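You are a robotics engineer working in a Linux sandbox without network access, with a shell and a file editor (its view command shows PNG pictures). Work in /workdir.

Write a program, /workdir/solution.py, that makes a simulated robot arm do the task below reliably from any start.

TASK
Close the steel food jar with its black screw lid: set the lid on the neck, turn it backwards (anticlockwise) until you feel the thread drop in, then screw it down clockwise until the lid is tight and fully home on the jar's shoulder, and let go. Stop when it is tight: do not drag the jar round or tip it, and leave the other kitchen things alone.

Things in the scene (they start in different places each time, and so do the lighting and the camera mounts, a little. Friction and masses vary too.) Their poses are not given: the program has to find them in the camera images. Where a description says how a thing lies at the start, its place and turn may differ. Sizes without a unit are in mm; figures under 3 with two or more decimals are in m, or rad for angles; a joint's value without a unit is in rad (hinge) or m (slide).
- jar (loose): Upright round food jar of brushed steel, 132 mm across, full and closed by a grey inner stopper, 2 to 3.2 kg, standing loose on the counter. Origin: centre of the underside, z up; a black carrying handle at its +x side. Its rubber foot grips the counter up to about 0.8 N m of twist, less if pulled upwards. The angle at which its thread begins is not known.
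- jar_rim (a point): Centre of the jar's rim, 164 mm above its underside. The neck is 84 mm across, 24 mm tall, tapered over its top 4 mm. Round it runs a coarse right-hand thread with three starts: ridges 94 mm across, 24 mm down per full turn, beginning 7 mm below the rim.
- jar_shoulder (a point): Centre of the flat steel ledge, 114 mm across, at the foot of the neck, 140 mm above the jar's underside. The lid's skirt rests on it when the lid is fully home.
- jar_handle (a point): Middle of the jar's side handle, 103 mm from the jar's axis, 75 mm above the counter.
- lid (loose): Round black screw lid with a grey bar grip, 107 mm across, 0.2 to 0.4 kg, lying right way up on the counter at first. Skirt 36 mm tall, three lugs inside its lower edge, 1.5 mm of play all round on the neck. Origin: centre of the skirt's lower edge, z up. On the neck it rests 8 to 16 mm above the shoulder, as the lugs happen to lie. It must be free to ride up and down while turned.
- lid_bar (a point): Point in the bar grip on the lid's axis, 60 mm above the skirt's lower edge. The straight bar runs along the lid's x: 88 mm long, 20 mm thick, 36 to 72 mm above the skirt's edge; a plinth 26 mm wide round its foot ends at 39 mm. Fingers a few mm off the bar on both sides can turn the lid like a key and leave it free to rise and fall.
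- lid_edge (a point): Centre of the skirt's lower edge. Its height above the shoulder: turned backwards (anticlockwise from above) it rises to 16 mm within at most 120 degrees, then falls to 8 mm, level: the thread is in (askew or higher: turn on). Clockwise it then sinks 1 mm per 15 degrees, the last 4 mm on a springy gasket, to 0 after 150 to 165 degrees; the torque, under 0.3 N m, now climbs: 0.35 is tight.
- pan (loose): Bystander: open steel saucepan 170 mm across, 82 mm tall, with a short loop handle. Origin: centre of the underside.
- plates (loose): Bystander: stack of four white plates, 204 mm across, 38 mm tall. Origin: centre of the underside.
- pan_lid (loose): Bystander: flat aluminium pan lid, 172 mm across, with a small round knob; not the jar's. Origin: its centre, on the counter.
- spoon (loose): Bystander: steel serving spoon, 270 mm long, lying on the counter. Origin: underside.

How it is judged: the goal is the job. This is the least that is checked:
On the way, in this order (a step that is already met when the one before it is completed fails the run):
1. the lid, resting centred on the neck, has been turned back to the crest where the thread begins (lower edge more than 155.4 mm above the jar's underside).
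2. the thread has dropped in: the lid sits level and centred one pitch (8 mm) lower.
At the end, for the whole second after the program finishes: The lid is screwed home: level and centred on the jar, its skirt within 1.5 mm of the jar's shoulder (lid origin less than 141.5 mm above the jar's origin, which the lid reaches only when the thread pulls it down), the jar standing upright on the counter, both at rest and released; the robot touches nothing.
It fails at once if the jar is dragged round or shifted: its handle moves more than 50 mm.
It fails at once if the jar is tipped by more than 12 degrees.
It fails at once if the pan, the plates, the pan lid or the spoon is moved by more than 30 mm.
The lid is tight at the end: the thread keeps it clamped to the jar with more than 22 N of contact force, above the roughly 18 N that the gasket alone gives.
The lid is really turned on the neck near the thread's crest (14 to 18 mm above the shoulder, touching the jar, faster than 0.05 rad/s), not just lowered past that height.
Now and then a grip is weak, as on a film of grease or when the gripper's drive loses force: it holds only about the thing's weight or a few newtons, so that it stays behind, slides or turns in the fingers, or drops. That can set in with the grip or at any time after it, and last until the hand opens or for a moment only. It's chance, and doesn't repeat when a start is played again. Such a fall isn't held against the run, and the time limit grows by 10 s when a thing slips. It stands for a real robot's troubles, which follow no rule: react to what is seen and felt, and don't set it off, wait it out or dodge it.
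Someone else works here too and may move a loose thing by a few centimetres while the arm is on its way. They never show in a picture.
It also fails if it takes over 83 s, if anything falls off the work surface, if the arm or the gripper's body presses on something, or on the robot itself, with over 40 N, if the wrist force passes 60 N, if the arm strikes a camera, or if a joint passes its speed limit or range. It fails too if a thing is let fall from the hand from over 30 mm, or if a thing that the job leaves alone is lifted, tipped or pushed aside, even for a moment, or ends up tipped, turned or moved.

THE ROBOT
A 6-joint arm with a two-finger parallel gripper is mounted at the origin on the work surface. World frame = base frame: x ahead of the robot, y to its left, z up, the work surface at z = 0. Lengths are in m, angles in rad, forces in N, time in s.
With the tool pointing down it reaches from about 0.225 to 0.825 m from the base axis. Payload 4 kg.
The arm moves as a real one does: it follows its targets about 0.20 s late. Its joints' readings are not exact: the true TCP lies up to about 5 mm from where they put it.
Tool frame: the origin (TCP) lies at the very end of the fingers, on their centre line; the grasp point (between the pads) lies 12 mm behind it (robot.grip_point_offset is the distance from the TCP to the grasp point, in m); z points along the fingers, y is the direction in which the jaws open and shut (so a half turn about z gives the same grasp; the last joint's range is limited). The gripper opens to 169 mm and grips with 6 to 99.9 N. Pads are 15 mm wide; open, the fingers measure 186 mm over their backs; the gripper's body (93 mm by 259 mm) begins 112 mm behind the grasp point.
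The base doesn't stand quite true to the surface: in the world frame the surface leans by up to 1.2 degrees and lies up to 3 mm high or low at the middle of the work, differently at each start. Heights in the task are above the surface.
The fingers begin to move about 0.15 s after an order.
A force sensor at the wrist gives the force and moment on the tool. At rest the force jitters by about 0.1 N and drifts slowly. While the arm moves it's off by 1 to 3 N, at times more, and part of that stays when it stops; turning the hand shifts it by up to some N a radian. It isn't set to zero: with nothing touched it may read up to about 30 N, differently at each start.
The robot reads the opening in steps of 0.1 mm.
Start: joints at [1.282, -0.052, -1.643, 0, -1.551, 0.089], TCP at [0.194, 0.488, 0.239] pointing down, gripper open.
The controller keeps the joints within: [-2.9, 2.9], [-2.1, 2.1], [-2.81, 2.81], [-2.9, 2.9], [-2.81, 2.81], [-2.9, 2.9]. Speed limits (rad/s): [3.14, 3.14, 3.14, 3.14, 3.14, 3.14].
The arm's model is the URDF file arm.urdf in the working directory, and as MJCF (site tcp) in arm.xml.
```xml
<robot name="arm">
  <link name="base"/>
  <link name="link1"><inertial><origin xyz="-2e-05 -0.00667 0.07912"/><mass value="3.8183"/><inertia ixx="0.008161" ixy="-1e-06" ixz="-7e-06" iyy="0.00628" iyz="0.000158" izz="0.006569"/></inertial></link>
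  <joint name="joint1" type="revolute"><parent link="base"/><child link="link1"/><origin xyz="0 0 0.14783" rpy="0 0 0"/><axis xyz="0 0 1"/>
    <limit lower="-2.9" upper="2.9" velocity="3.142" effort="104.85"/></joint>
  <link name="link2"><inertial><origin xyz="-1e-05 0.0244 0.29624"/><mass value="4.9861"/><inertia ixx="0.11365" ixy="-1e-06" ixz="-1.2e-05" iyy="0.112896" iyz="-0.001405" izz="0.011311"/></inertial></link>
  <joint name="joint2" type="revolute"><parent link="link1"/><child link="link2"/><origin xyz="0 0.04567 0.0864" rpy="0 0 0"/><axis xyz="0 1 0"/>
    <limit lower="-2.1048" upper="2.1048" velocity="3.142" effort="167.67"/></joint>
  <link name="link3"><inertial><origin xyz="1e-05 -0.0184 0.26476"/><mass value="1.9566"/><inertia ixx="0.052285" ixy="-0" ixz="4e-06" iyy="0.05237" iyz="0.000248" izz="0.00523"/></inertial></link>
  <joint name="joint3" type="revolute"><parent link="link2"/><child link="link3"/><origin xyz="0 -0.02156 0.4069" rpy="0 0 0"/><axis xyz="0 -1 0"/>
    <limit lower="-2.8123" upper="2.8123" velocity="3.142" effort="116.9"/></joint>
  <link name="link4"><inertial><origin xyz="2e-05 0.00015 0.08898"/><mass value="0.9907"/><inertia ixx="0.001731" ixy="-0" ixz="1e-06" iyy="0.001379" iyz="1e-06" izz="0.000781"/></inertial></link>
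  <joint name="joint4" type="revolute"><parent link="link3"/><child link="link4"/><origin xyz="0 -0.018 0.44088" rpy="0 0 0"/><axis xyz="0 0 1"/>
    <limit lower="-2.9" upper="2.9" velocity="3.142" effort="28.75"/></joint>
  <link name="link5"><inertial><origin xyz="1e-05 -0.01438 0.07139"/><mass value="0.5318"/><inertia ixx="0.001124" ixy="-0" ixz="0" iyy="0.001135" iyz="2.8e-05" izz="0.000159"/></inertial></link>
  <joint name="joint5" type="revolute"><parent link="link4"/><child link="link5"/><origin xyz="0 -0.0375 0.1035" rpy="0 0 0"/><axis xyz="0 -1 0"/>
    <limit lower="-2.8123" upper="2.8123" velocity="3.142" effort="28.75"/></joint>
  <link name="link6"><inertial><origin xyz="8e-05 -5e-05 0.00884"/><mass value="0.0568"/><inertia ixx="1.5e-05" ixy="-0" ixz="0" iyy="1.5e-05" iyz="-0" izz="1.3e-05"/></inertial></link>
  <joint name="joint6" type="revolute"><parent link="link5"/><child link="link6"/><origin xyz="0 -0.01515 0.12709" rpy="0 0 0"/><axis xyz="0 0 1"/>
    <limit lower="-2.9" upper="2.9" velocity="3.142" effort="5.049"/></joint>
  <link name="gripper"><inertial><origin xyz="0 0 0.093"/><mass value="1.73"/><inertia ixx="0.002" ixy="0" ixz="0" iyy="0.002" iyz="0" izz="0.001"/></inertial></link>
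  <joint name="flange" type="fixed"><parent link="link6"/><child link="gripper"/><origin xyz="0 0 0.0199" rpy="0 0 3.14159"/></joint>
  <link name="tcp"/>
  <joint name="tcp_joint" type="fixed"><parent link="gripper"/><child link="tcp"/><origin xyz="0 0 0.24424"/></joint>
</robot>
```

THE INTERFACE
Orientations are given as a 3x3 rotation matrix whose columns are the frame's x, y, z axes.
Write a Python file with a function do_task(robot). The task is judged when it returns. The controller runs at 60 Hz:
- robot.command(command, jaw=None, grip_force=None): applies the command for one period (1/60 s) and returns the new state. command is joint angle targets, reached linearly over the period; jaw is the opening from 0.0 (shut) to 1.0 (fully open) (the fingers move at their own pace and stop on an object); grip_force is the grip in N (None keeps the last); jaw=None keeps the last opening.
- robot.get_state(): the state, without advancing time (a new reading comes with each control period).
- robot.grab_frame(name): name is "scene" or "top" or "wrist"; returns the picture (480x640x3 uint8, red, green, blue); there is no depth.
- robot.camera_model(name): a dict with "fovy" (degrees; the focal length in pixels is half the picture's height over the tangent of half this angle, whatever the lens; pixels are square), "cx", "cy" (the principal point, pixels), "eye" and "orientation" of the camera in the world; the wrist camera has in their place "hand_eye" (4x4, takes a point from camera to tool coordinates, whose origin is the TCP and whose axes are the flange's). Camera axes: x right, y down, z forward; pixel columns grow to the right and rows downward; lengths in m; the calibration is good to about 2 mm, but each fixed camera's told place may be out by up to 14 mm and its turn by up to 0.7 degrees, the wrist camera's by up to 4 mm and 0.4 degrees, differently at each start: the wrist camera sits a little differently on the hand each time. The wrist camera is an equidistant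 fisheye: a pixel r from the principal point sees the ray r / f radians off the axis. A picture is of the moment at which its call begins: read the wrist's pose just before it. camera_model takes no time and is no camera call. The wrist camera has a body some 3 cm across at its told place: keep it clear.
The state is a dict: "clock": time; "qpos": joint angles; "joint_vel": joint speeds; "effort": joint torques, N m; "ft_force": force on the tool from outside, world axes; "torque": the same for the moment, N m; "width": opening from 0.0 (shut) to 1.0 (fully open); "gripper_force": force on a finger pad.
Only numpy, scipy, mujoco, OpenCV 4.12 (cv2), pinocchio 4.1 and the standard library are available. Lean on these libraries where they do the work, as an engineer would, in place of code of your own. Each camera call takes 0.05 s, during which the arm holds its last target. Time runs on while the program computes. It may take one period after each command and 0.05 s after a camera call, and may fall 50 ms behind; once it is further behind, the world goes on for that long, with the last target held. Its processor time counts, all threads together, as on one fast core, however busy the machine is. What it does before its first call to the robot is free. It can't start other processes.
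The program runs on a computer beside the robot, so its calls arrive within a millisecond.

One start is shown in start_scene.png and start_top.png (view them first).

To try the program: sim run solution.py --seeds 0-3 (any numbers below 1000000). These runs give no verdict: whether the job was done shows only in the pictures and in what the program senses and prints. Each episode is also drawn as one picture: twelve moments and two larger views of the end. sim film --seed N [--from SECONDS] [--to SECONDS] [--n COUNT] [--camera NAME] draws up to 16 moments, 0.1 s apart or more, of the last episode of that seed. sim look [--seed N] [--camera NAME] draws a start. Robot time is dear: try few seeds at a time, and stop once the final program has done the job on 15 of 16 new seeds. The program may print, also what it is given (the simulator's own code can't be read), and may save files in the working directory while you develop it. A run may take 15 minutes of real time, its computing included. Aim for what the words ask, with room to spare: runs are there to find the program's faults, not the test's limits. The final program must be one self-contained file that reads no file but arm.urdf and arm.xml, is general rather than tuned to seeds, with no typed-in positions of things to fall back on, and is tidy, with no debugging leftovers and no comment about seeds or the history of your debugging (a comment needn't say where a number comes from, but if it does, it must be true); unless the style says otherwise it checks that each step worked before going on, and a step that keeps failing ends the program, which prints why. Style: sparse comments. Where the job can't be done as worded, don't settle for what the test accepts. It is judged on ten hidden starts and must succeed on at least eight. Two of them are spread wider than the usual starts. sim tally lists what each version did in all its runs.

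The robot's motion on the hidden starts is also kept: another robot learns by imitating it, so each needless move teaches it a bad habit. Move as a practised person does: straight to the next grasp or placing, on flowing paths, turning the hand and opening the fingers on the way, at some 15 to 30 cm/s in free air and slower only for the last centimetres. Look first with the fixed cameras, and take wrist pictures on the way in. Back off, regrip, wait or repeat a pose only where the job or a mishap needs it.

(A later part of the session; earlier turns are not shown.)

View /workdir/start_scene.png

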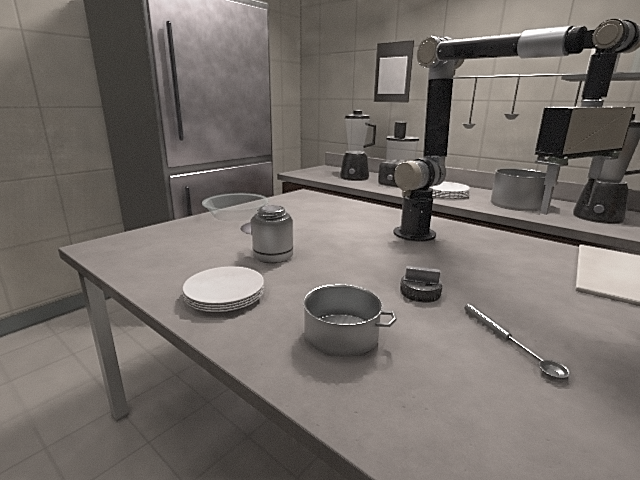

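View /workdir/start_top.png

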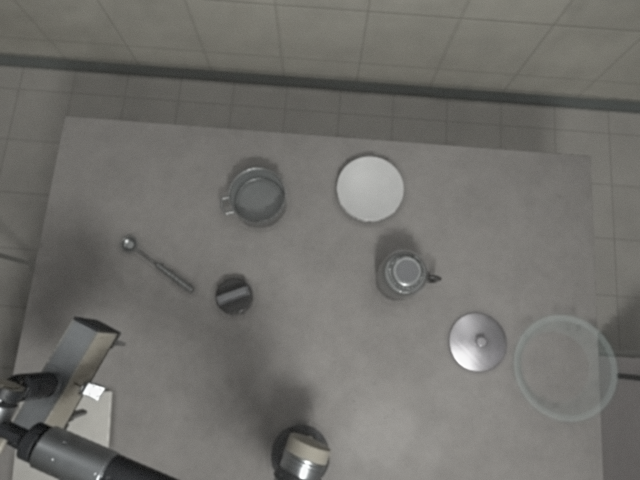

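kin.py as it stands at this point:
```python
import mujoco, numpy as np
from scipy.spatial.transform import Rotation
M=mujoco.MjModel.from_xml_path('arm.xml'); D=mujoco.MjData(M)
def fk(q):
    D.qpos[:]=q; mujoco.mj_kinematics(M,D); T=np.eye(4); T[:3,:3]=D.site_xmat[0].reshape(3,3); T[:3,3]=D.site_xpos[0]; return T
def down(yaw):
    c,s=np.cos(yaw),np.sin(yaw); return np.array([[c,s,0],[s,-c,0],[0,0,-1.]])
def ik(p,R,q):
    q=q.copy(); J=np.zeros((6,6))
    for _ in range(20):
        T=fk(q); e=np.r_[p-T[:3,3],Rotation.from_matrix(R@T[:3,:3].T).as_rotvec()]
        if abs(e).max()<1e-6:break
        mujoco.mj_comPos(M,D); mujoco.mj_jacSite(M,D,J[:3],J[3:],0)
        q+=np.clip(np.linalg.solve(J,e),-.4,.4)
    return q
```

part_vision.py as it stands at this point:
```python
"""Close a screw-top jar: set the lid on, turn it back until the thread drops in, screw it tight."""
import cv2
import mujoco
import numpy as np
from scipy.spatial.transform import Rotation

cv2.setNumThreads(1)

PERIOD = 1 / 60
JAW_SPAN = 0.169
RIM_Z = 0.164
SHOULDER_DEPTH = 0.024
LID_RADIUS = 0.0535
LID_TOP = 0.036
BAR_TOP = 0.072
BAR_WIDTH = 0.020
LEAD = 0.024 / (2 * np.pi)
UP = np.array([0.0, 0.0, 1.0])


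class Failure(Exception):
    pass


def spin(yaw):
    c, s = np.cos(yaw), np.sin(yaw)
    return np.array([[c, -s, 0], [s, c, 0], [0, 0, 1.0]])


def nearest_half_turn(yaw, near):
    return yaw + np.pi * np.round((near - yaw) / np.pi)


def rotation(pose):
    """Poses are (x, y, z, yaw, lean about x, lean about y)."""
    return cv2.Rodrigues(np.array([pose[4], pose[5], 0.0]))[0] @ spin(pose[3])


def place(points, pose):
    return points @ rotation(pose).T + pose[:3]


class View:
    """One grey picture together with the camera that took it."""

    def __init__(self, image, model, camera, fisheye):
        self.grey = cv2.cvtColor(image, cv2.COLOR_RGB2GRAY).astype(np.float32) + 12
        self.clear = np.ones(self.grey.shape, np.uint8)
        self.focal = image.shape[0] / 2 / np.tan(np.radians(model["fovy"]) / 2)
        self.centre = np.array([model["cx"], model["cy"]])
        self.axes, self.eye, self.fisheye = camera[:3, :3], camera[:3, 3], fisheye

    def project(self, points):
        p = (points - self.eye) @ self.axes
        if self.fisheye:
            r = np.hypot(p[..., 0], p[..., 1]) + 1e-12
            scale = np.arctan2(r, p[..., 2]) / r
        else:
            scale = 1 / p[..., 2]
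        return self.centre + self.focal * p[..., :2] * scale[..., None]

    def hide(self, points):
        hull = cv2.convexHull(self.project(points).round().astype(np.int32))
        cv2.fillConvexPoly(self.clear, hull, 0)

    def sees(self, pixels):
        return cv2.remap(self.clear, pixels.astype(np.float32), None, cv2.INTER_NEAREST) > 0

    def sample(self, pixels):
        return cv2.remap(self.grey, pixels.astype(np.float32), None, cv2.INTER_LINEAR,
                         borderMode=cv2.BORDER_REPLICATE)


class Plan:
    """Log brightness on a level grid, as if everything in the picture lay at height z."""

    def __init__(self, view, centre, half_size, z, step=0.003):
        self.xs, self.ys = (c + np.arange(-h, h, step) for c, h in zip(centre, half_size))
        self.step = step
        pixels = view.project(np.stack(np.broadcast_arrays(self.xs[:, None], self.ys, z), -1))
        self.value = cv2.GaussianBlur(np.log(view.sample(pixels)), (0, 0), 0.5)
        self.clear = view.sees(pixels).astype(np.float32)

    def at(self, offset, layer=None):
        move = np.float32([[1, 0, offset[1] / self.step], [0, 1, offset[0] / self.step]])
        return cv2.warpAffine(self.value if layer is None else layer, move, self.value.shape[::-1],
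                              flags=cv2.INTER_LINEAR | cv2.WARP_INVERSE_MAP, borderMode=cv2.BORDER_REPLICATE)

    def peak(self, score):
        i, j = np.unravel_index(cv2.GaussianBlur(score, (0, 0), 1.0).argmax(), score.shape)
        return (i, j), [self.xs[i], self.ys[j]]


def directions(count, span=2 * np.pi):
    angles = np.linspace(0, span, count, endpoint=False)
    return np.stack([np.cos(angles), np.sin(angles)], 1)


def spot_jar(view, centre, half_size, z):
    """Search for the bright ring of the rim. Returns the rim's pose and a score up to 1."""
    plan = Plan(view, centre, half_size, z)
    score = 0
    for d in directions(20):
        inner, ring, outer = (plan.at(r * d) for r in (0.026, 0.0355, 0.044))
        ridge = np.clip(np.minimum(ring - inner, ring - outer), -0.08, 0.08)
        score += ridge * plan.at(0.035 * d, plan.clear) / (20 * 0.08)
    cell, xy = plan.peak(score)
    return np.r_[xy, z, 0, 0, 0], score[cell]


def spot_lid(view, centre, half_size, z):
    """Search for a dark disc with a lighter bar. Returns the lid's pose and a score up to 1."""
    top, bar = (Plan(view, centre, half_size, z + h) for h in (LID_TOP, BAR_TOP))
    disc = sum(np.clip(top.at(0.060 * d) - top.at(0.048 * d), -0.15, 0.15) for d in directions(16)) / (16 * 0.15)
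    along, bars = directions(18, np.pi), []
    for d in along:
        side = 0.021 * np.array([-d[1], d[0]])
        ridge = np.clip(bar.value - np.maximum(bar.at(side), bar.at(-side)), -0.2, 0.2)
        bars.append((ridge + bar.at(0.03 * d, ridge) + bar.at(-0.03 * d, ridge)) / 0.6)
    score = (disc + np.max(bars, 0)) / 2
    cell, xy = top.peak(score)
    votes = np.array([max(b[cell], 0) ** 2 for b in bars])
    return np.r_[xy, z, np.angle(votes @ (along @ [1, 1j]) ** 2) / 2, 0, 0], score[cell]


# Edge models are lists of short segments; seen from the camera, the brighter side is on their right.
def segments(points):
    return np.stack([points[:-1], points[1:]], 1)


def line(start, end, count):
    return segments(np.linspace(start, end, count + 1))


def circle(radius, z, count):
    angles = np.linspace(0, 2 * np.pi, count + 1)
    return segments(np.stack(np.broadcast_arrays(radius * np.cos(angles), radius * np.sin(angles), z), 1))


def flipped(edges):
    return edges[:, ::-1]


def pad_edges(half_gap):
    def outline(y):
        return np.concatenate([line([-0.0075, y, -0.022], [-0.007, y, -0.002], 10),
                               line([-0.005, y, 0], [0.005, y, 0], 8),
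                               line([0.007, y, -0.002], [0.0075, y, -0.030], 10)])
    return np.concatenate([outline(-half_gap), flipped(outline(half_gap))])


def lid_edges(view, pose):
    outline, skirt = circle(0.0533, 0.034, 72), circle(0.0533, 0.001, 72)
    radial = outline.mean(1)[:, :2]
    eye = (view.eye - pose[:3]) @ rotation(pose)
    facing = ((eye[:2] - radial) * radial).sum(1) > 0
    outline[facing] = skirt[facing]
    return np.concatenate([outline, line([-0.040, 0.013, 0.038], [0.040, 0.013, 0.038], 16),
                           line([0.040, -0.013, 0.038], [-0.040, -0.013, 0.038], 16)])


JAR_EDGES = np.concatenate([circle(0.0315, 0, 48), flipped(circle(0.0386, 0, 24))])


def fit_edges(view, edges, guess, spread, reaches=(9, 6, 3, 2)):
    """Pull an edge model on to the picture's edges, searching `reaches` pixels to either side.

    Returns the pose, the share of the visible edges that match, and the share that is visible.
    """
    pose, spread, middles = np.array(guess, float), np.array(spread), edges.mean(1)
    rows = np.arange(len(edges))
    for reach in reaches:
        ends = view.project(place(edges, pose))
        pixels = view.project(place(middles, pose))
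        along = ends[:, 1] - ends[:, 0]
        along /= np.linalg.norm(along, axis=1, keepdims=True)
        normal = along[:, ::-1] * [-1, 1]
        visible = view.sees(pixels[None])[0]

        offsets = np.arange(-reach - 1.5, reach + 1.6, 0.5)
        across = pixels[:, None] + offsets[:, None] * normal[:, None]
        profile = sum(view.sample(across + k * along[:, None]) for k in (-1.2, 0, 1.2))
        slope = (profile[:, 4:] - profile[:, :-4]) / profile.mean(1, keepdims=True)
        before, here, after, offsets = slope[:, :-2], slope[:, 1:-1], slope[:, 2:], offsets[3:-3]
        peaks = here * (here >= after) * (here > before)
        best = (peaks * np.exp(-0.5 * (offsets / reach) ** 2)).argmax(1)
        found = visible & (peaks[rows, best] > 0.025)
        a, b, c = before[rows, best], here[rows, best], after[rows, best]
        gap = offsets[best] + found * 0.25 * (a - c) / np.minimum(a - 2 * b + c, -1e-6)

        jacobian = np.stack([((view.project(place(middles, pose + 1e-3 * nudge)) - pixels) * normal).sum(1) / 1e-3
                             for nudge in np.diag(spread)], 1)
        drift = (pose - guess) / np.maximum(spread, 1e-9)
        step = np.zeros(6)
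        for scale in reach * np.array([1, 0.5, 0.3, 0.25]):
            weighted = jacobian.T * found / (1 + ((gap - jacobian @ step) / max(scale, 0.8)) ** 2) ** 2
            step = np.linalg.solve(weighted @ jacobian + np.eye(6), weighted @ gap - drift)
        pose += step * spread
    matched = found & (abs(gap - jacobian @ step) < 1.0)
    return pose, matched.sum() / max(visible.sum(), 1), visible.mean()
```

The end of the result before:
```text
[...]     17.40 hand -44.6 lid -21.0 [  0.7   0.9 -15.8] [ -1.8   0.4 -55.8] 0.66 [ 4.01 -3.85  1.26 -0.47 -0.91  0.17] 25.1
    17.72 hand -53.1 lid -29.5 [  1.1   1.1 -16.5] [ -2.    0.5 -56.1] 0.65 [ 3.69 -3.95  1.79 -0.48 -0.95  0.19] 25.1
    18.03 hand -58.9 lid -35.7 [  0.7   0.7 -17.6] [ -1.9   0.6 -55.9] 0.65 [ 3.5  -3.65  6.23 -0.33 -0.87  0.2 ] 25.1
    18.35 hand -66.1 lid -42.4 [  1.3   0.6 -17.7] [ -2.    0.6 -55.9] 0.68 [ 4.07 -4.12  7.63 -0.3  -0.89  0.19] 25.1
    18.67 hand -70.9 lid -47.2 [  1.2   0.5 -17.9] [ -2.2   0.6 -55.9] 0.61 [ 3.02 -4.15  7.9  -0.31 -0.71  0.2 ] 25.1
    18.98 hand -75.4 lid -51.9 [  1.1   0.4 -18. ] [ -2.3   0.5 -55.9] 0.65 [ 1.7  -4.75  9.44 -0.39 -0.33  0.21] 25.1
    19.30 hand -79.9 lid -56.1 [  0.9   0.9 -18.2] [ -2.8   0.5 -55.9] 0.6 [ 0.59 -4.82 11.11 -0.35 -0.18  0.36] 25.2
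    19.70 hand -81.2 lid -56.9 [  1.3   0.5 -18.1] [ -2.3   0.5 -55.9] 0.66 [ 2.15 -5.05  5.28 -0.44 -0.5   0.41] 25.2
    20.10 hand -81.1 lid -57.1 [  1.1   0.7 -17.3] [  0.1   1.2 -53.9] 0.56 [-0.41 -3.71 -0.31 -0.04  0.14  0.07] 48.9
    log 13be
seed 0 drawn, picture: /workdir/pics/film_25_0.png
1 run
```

```bash
cd /workdir; cat > plot.py <<'E'
import pickle,sys,cv2,numpy as np
from kin import fk
def plot(h,t0=0,t1=99,out='m.png'):
    d=pickle.load(open(f'data/r_{h}.pkl','rb')); L=[l for l in d['log'] if t0<=l[3]['clock']<=t1]
    t=np.array([l[3]['clock'] for l in L]); P=np.array([fk(l[3]['qpos'])[:3,3] for l in L]); C=np.array([fk(l[0])[:3,3] for l in L])
    g=lambda k:np.array([l[3][k] for l in L])
    F=g('ft_force');Tq=g('torque'); V=np.gradient(P,t,axis=0)
    rows=[('vel',V),('z',np.c_[C[:,2],P[:,2]]*1e3),('q6',np.degrees(np.c_[[l[0][5] for l in L],g('qpos')[:,5]])),('F',F-F[0]),('Txy',(Tq-Tq[0])[:,:2]),('Tz',(Tq-Tq[0])[:,2:]),('gap/gf',np.c_[g('width')*169,g('gripper_force')])]
    W,H=1800,190; im=np.full((H*len(rows),W,3),255,'u1')
    X=lambda t_:70+(t_-t[0])/(t[-1]-t[0])*(W-80)
    for i,(n,Y) in enumerate(rows):
        lo,hi=Y.min(),Y.max()+1e-9; y=lambda v:i*H+H-12-(v-lo)/(hi-lo)*(H-24)
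        for s in range(int(t[0])+1,int(t[-1])+1): cv2.line(im,(int(X(s)),i*H),(int(X(s)),i*H+H),(225,)*3); cv2.putText(im,str(s),(int(X(s)),i*H+H-2),0,.4,(0,0,0))
        for v in np.linspace(lo,hi,5): cv2.putText(im,'%.3g'%v,(2,int(y(v))+4),0,.45,(0,0,0)); cv2.line(im,(70,int(y(v))),(W,int(y(v))),(235,)*3)
        cv2.putText(im,n,(80,i*H+20),0,.6,(0,0,0))
        for k in range(Y.shape[1]): cv2.polylines(im,[np.c_[X(t),y(Y[:,k])].astype('i4')],False,[(0,0,220),(0,150,0),(220,0,0)][k],1,cv2.LINE_AA)
    cv2.imwrite(out,im)
def frames(h,t0,t1,n=12,out='m2.png',crop=(120,360,180,460),k=1.7):
    d=pickle.load(open(f'data/r_{h}.pkl','rb')); Fr=[f for f in d['fr'] if t0<=f[1]['clock']<=t1 and f[0]=='wrist']
    I=[]
    for i in np.linspace(0,len(Fr)-1,n).round().astype(int):
        im=cv2.resize(Fr[i][2][crop[0]:crop[1],crop[2]:crop[3],::-1],None,fx=k,fy=k,interpolation=cv2.INTER_CUBIC); cv2.putText(im,'%.2f'%Fr[i][1]['clock'],(5,20),0,.7,(0,255,255)); I.append(im)
    cv2.imwrite(out,np.vstack([np.hstack(I[i:i+4]) for i in range(0,n,4)]))
E
python -c "
from plot import *
plot('13be'); frames('13be',7.2,16)"
```

View /workdir/m.png

View /workdir/m2.png

View /workdir/pics/film_25_0.png

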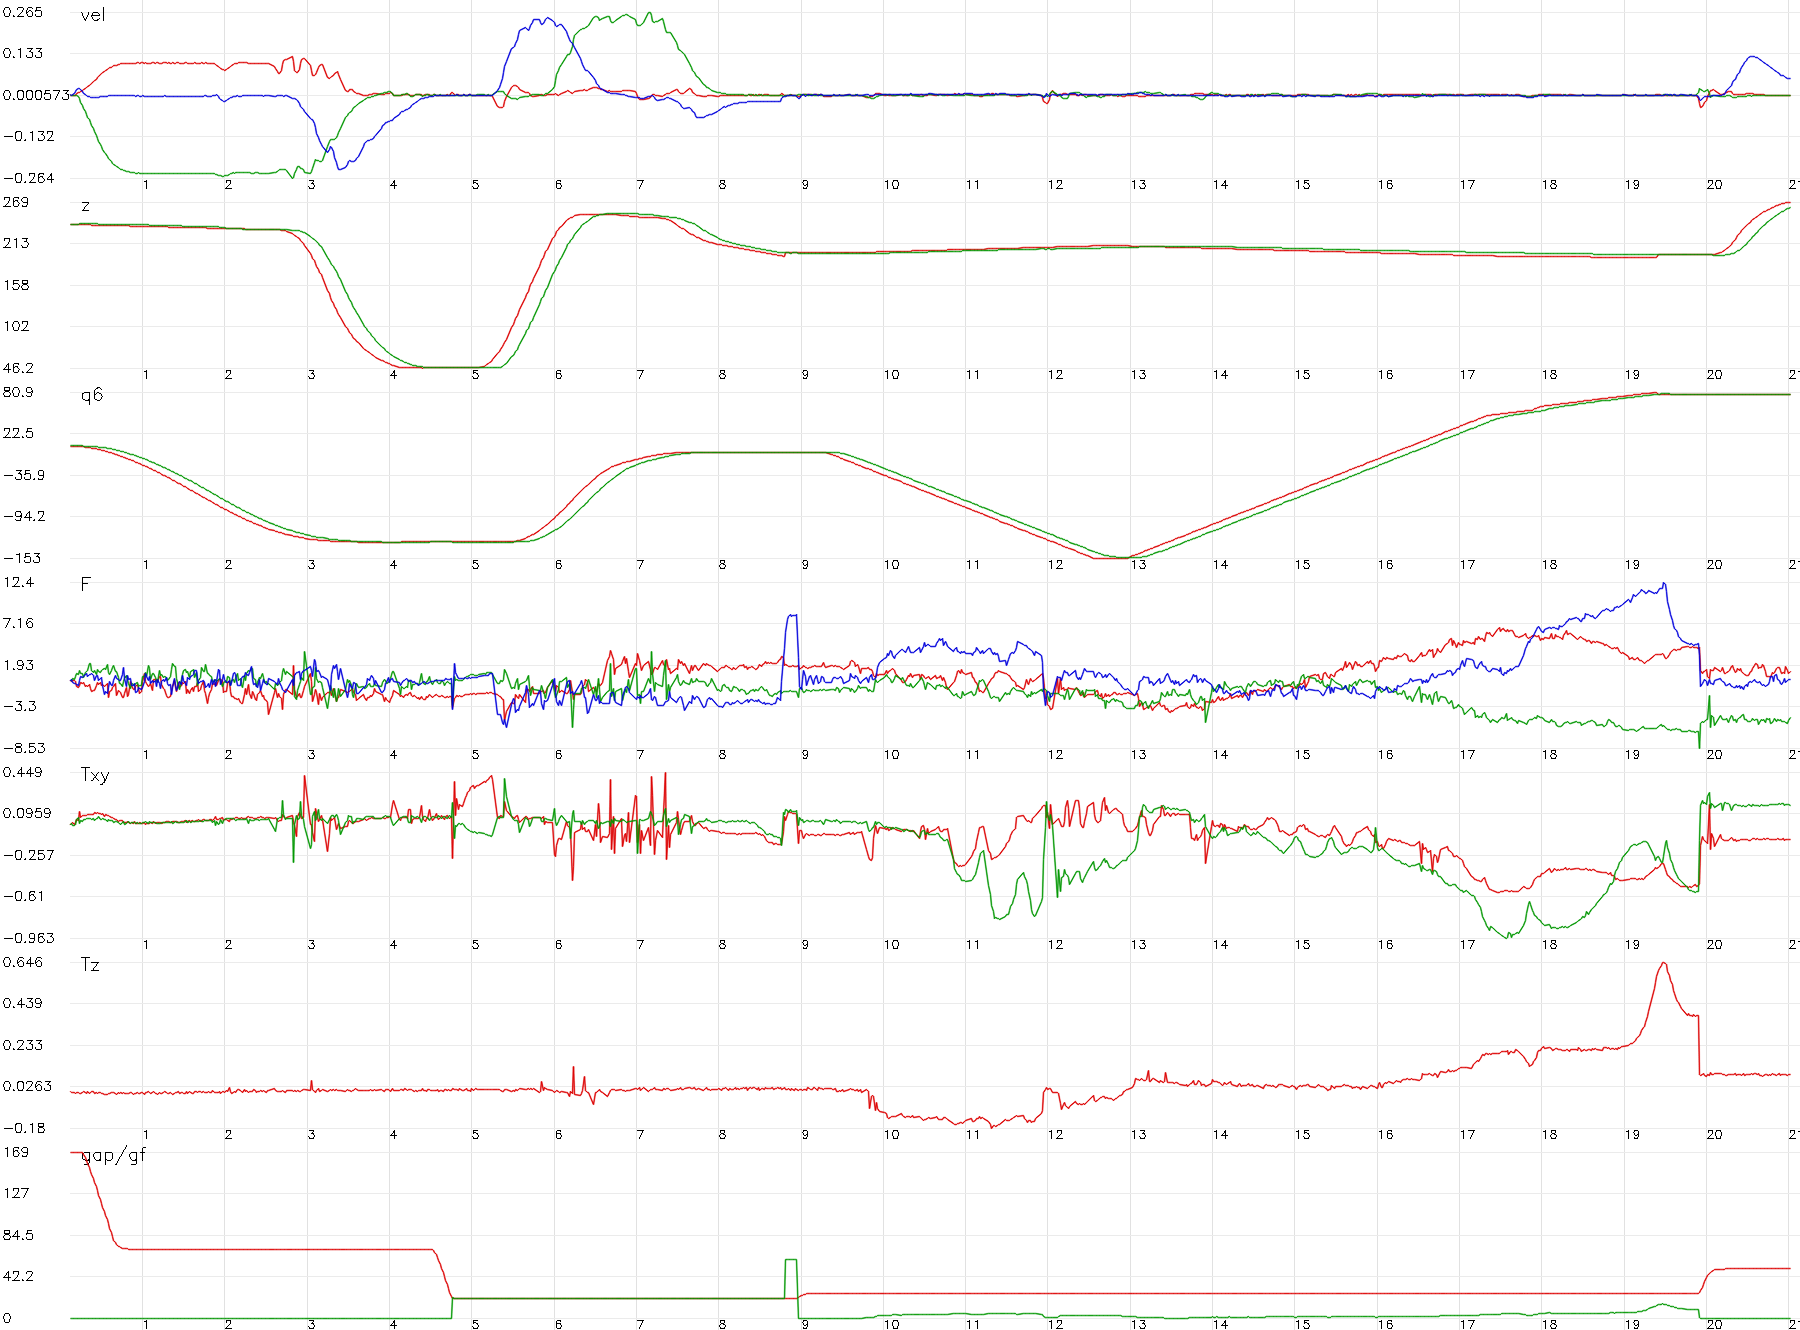

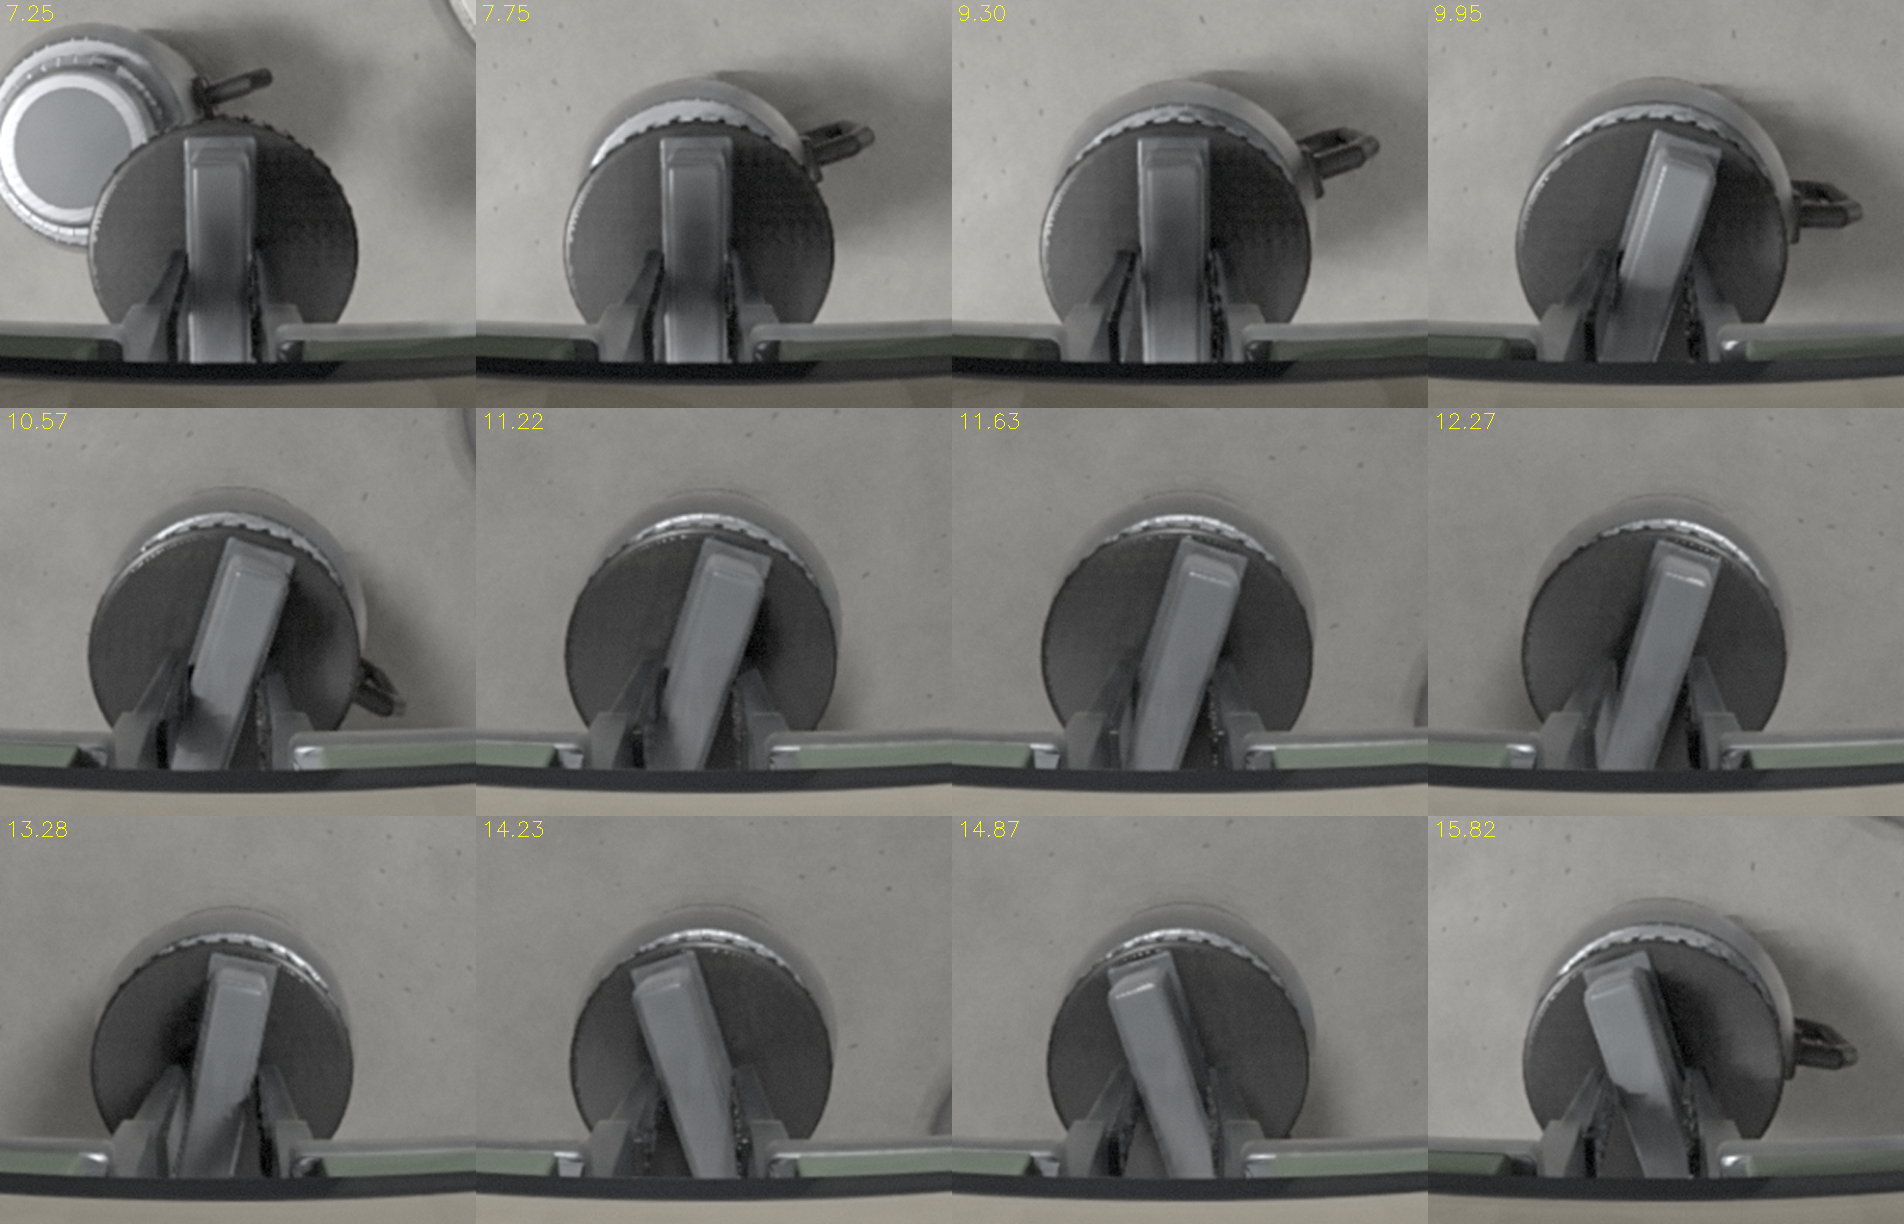

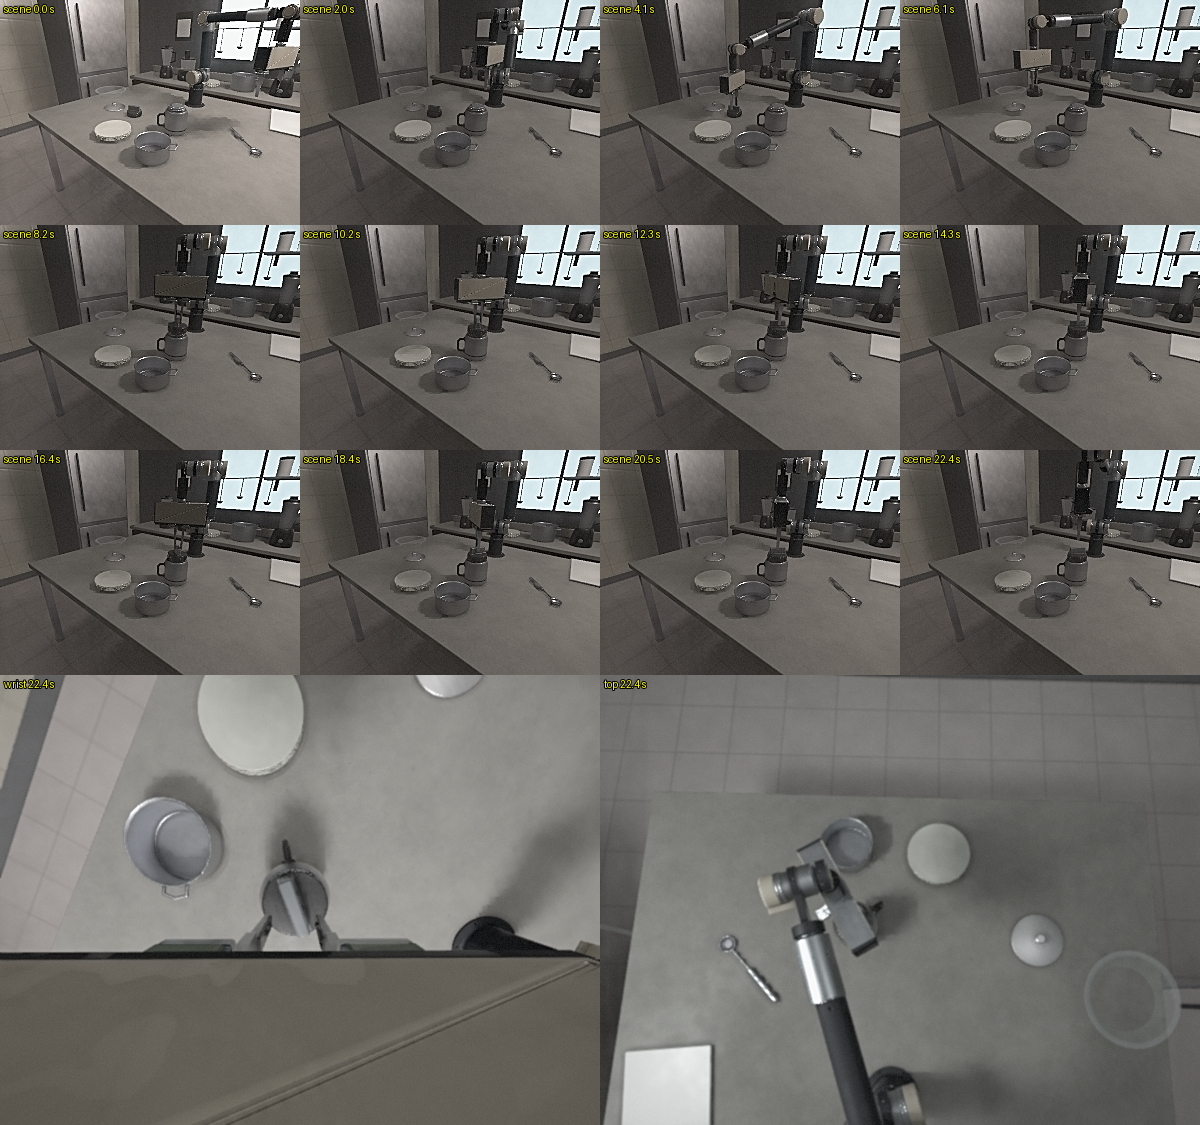

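```bash
cd /workdir; python - <<'E'
s=open('part_vision.py').read()
a=s.index('def lid_edges'); b=s.index('def fit_edges')
s=s[:a]+'''def lid_edges(view, pose):
    """The outlines of the lid and of its bar, as they appear from this camera."""
    eye = (view.eye - pose[:3]) @ rotation(pose)
    outline, skirt = circle(0.0533, 0.034, 72), circle(0.0533, 0.001, 72)
    radial = outline.mean(1)[:, :2]
    facing = ((eye[:2] - radial) * radial).sum(1) > 0
    outline[facing] = skirt[facing]
    edges = [outline, line([0.046, 0.010, 0.038], [0.046, -0.010, 0.038], 5)] if eye[0] > 0.035 else [outline]
    for side in (-1, 1):
        plinth_hidden = 0.010 + (0.010 - side * eye[1]) * 0.031 / (eye[2] - 0.069) > 0.013
        y, z = (0.010, 0.069) if plinth_hidden else (0.013, 0.038)
        edges.append(line([-0.041 * side, y * side, z], [0.041 * side, y * side, z], 18))
    return np.concatenate(edges)


JAR_EDGES = np.concatenate([circle(0.031, 0, 48), flipped(circle(0.038, 0, 24))])


'''+s[b:]
open('part_vision.py','w').write(s)
E
cat > replay.py <<'E'
import pickle
exec(open('part_vision.py').read()+open('part_arm.py').read())
np.set_printoptions(suppress=True,linewidth=170)
class R:
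    def __init__(s,h): s.d=pickle.load(open(f'data/r_{h}.pkl','rb')); s.W=[f for f in s.d['fr'] if f[0]=='wrist']; s.i=0
    def get_state(s): return s.W[s.i][1]
    def grab_frame(s,n): return s.W[s.i][2]
    def camera_model(s,n): return s.d['m'][n]
def overlay(img,v,edges,p,k=3,size=190):
    pix=v.project(place(edges.mean(1),p)); o=v.project(p[:3]+[0,0,0.0])-size/2
    im=cv2.warpAffine(img[:,:,::-1],np.float32([[k,0,-o[0]*k],[0,k,-o[1]*k]]),(size*k,size*k),flags=cv2.INTER_CUBIC)
    for q,s in zip(pix,v.sees(pix[None])[0]): cv2.circle(im,tuple(((q-o)*k).round().astype(int)),1,(0,255,0) if s else (0,0,255),-1)
    return im
E
cat > t5.py <<'E'
from replay import *
r=R('13be'); a=Arm(r); a.calibrate_wrist(); I=[]; lid=None
for r.i in range(len(r.W)):
    t=r.W[r.i][1]['clock']; v=a.wrist_view(); h=a.pose()
    if 6.5<t<7.5:
        v.hide(place(np.concatenate([circle(0.056,z,24)[:,0] for z in (0,LID_TOP)]),np.r_[h[:3]-[0,0,.047],0,0,0]))
        g,sc=spot_jar(v,(.5,.12),(.1,.1),.164); p,m,vis=fit_edges(v,JAR_EDGES,g,[.01,.01,.006,0,0,0]); print('jar',(p[:3]*1e3).round(1),m,vis)
    if t<9.2: continue
    if lid is None: lid=np.r_[h[:3]-[0,0,.047],h[3],0,0]
    lid[3]=np.clip(lid[3],h[3]-.33,h[3]+.33); lid[4:]=0
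    p,m,vis=fit_edges(v,lid_edges(v,lid),lid,[.004,.004,.006,.2,0,0]); 
    p2,m2,vis=fit_edges(v,lid_edges(v,p),p,[.004,.004,.006,.2,0.04,0.04],(4,2)); lid=p
    print('%.2f rel %.1f'%(t,np.degrees(p[3]-h[3])),(p[:3]*1e3).round(1),'%.1f'%((p[2]-LEAD*p[3])*1e3),round(m,2),'|',(p2[:3]*1e3).round(1),np.degrees(p2[4:]).round(1),round(m2,2))
    I.append(overlay(r.W[r.i][2],v,lid_edges(v,p),p))
I=[I[i] for i in (0,4,7,13,20,23,27,34)]
cv2.imwrite('m.png',np.vstack([np.hstack(I[:4]),np.hstack(I[4:])]))
E
python t5.py
```

View /workdir/m.png

```text
jar [499.4 118.8 165.1] 1.0 1.0
jar [499.5 119.3 164.2] 0.9861111111111112 1.0
jar [499.6 119.1 164.3] 1.0 1.0
jar [499.9 118.6 165.1] 0.9444444444444444 1.0
jar [500.3 118.1 166. ] 0.875 0.7777777777777778
jar [500.3 118.  165.5] 0.8064516129032258 0.4305555555555556
9.30 rel -0.6 [499.9 118.8 153.2] 151.8 0.7 | [498.6 118.7 153. ] [-0.2  2.9] 0.87
9.52 rel -3.1 [499.8 118.8 153.1] 151.7 0.69 | [498.5 118.6 152.9] [-0.4  2.8] 0.82
9.73 rel -11.6 [499.6 118.6 153.3] 151.8 0.71 | [498.5 118.4 153.1] [-0.4  2.9] 0.79
9.95 rel -19.1 [500.4 118.5 153.4] 151.8 0.72 | [498.7 118.3 153.2] [0.1 3.2] 0.84
10.15 rel -19.2 [500.4 118.7 153.9] 151.8 0.69 | [499.  118.3 153.8] [-0.4  3. ] 0.82
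10.37 rel -19.0 [500.2 118.7 154.6] 151.7 0.65 | [498.9 118.2 154.3] [-1.1  2.9] 0.81
10.57 rel -18.5 [500.2 118.3 155.4] 152.0 0.66 | [499.1 117.9 154.7] [-1.3  2.5] 0.75
10.78 rel -18.5 [500.1 118.3 156.1] 152.0 0.74 | [499.1 117.7 155.2] [-1.8  2.2] 0.78
11.00 rel -18.4 [500.4 118.1 156.6] 151.8 0.82 | [499.8 117.6 156.2] [-1.9  1.5] 0.82
11.22 rel -18.3 [500.  118.1 157.2] 151.7 0.85 | [499.6 117.4 156.8] [-1.7  0.7] 0.81
11.42 rel -18.3 [500.5 118.  157.6] 151.5 0.88 | [500.3 117.3 157.3] [-2.1  0.2] 0.87
11.63 rel -18.2 [500.3 117.8 158.1] 151.4 0.87 | [500.4 117.5 157.9] [-1.5 -0.2] 0.85
11.85 rel -18.3 [500.4 117.7 158.6] 151.2 0.88 | [500.5 117.5 158.4] [-1.3 -0.5] 0.88
12.05 rel -13.1 [500.1 117.4 152. ] 143.6 0.82 | [500.8 117.3 151.7] [-0.7 -2.3] 0.85
12.27 rel -17.3 [500.  116.7 152.3] 143.5 0.71 | [500.4 116.7 152.4] [ 0.  -0.8] 0.75
12.48 rel -17.2 [500.6 117.3 152.9] 143.5 0.72 | [501.2 117.  152.8] [-1.5 -2.6] 0.79
12.97 rel -21.5 [500.2 117.  154.1] 144.2 0.59 | [501.2 116.7 153.9] [-1.  -2.6] 0.68
13.28 rel -12.3 [500.8 117.2 154. ] 143.8 0.62 | [501.6 117.1 153.5] [-0.7 -3. ] 0.79
13.60 rel 2.7 [500.4 117.2 154. ] 143.7 0.85 | [501.1 117.5 153.5] [-0.2 -2.8] 0.93
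13.92 rel 16.8 [500.3 117.4 153.7] 143.4 0.83 | [501.  117.7 153.6] [-0.3 -2.9] 0.91
14.23 rel 17.2 [500.5 117.9 153.1] 143.8 0.86 | [501.1 118.  152.9] [-1.2 -2.2] 0.9
14.55 rel 17.5 [500.1 117.9 152.2] 143.8 0.86 | [500.5 117.8 151.9] [-0.7 -1.1] 0.86
14.87 rel 18.2 [500.2 118.3 151.6] 144.2 0.8 | [500.7 118.1 151.3] [-1.5 -1.4] 0.83
15.18 rel 18.6 [500.1 118.3 150.4] 143.9 0.7 | [500.4 118.1 150.2] [-1.5 -0.3] 0.76
15.50 rel 18.5 [499.7 118.5 149.6] 144.0 0.7 | [500.3 118.2 149.4] [-1.3 -1.1] 0.75
15.82 rel 17.8 [499.4 117.9 148.8] 144.3 0.65 | [499.3 116.3 149. ] [-3.9  0.3] 0.82
16.13 rel 17.3 [499.2 118.8 147.3] 143.8 0.62 | [498.9 117.2 147.5] [-3.9  1. ] 0.84
16.45 rel 17.0 [499.2 118.6 147.1] 144.6 0.64 | [498.5 117.5 147. ] [-2.6  1.8] 0.79
16.77 rel 17.6 [499.4 118.9 146.8] 145.2 0.74 | [498.4 118.3 146.8] [-1.4  2.4] 0.84
17.08 rel 17.8 [499.9 119.4 146.1] 145.5 0.74 | [498.6 119.2 146.1] [-0.5  2.6] 0.79
17.40 rel 18.0 [500.5 119.8 145.1] 145.4 0.76 | [499.4 120.  145.1] [0.2 2.4] 0.85
17.72 rel 18.0 [500.7 119.8 144.5] 145.4 0.71 | [499.8 120.1 144.5] [0.6 2.4] 0.82
18.03 rel 18.0 [500.4 119.4 143.5] 144.7 0.71 | [499.2 119.9 143.4] [1.1 2.8] 0.84
18.35 rel 18.0 [500.8 119.3 143.2] 145.0 0.71 | [499.8 119.9 143.3] [1.5 2.6] 0.84
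18.67 rel 18.1 [500.8 119.1 143.2] 145.2 0.7 | [499.9 119.7 143.2] [1.7 2.5] 0.81
18.98 rel 18.4 [500.7 118.9 143. ] 145.3 0.7 | [499.7 119.7 143. ] [1.9 2.6] 0.81
19.30 rel 18.9 [500.6 119.  142.9] 145.5 0.7 | [499.4 120.1 142.9] [2.5 2.8] 0.81
19.70 rel 18.9 [500.7 119.1 143. ] 145.7 0.71 | [499.8 119.8 143. ] [2.2 2.4] 0.85
20.10 rel 19.2 [500.7 118.9 142.5] 145.1 0.68 | [499.6 120.  142.9] [2.4 2.5] 0.81
```

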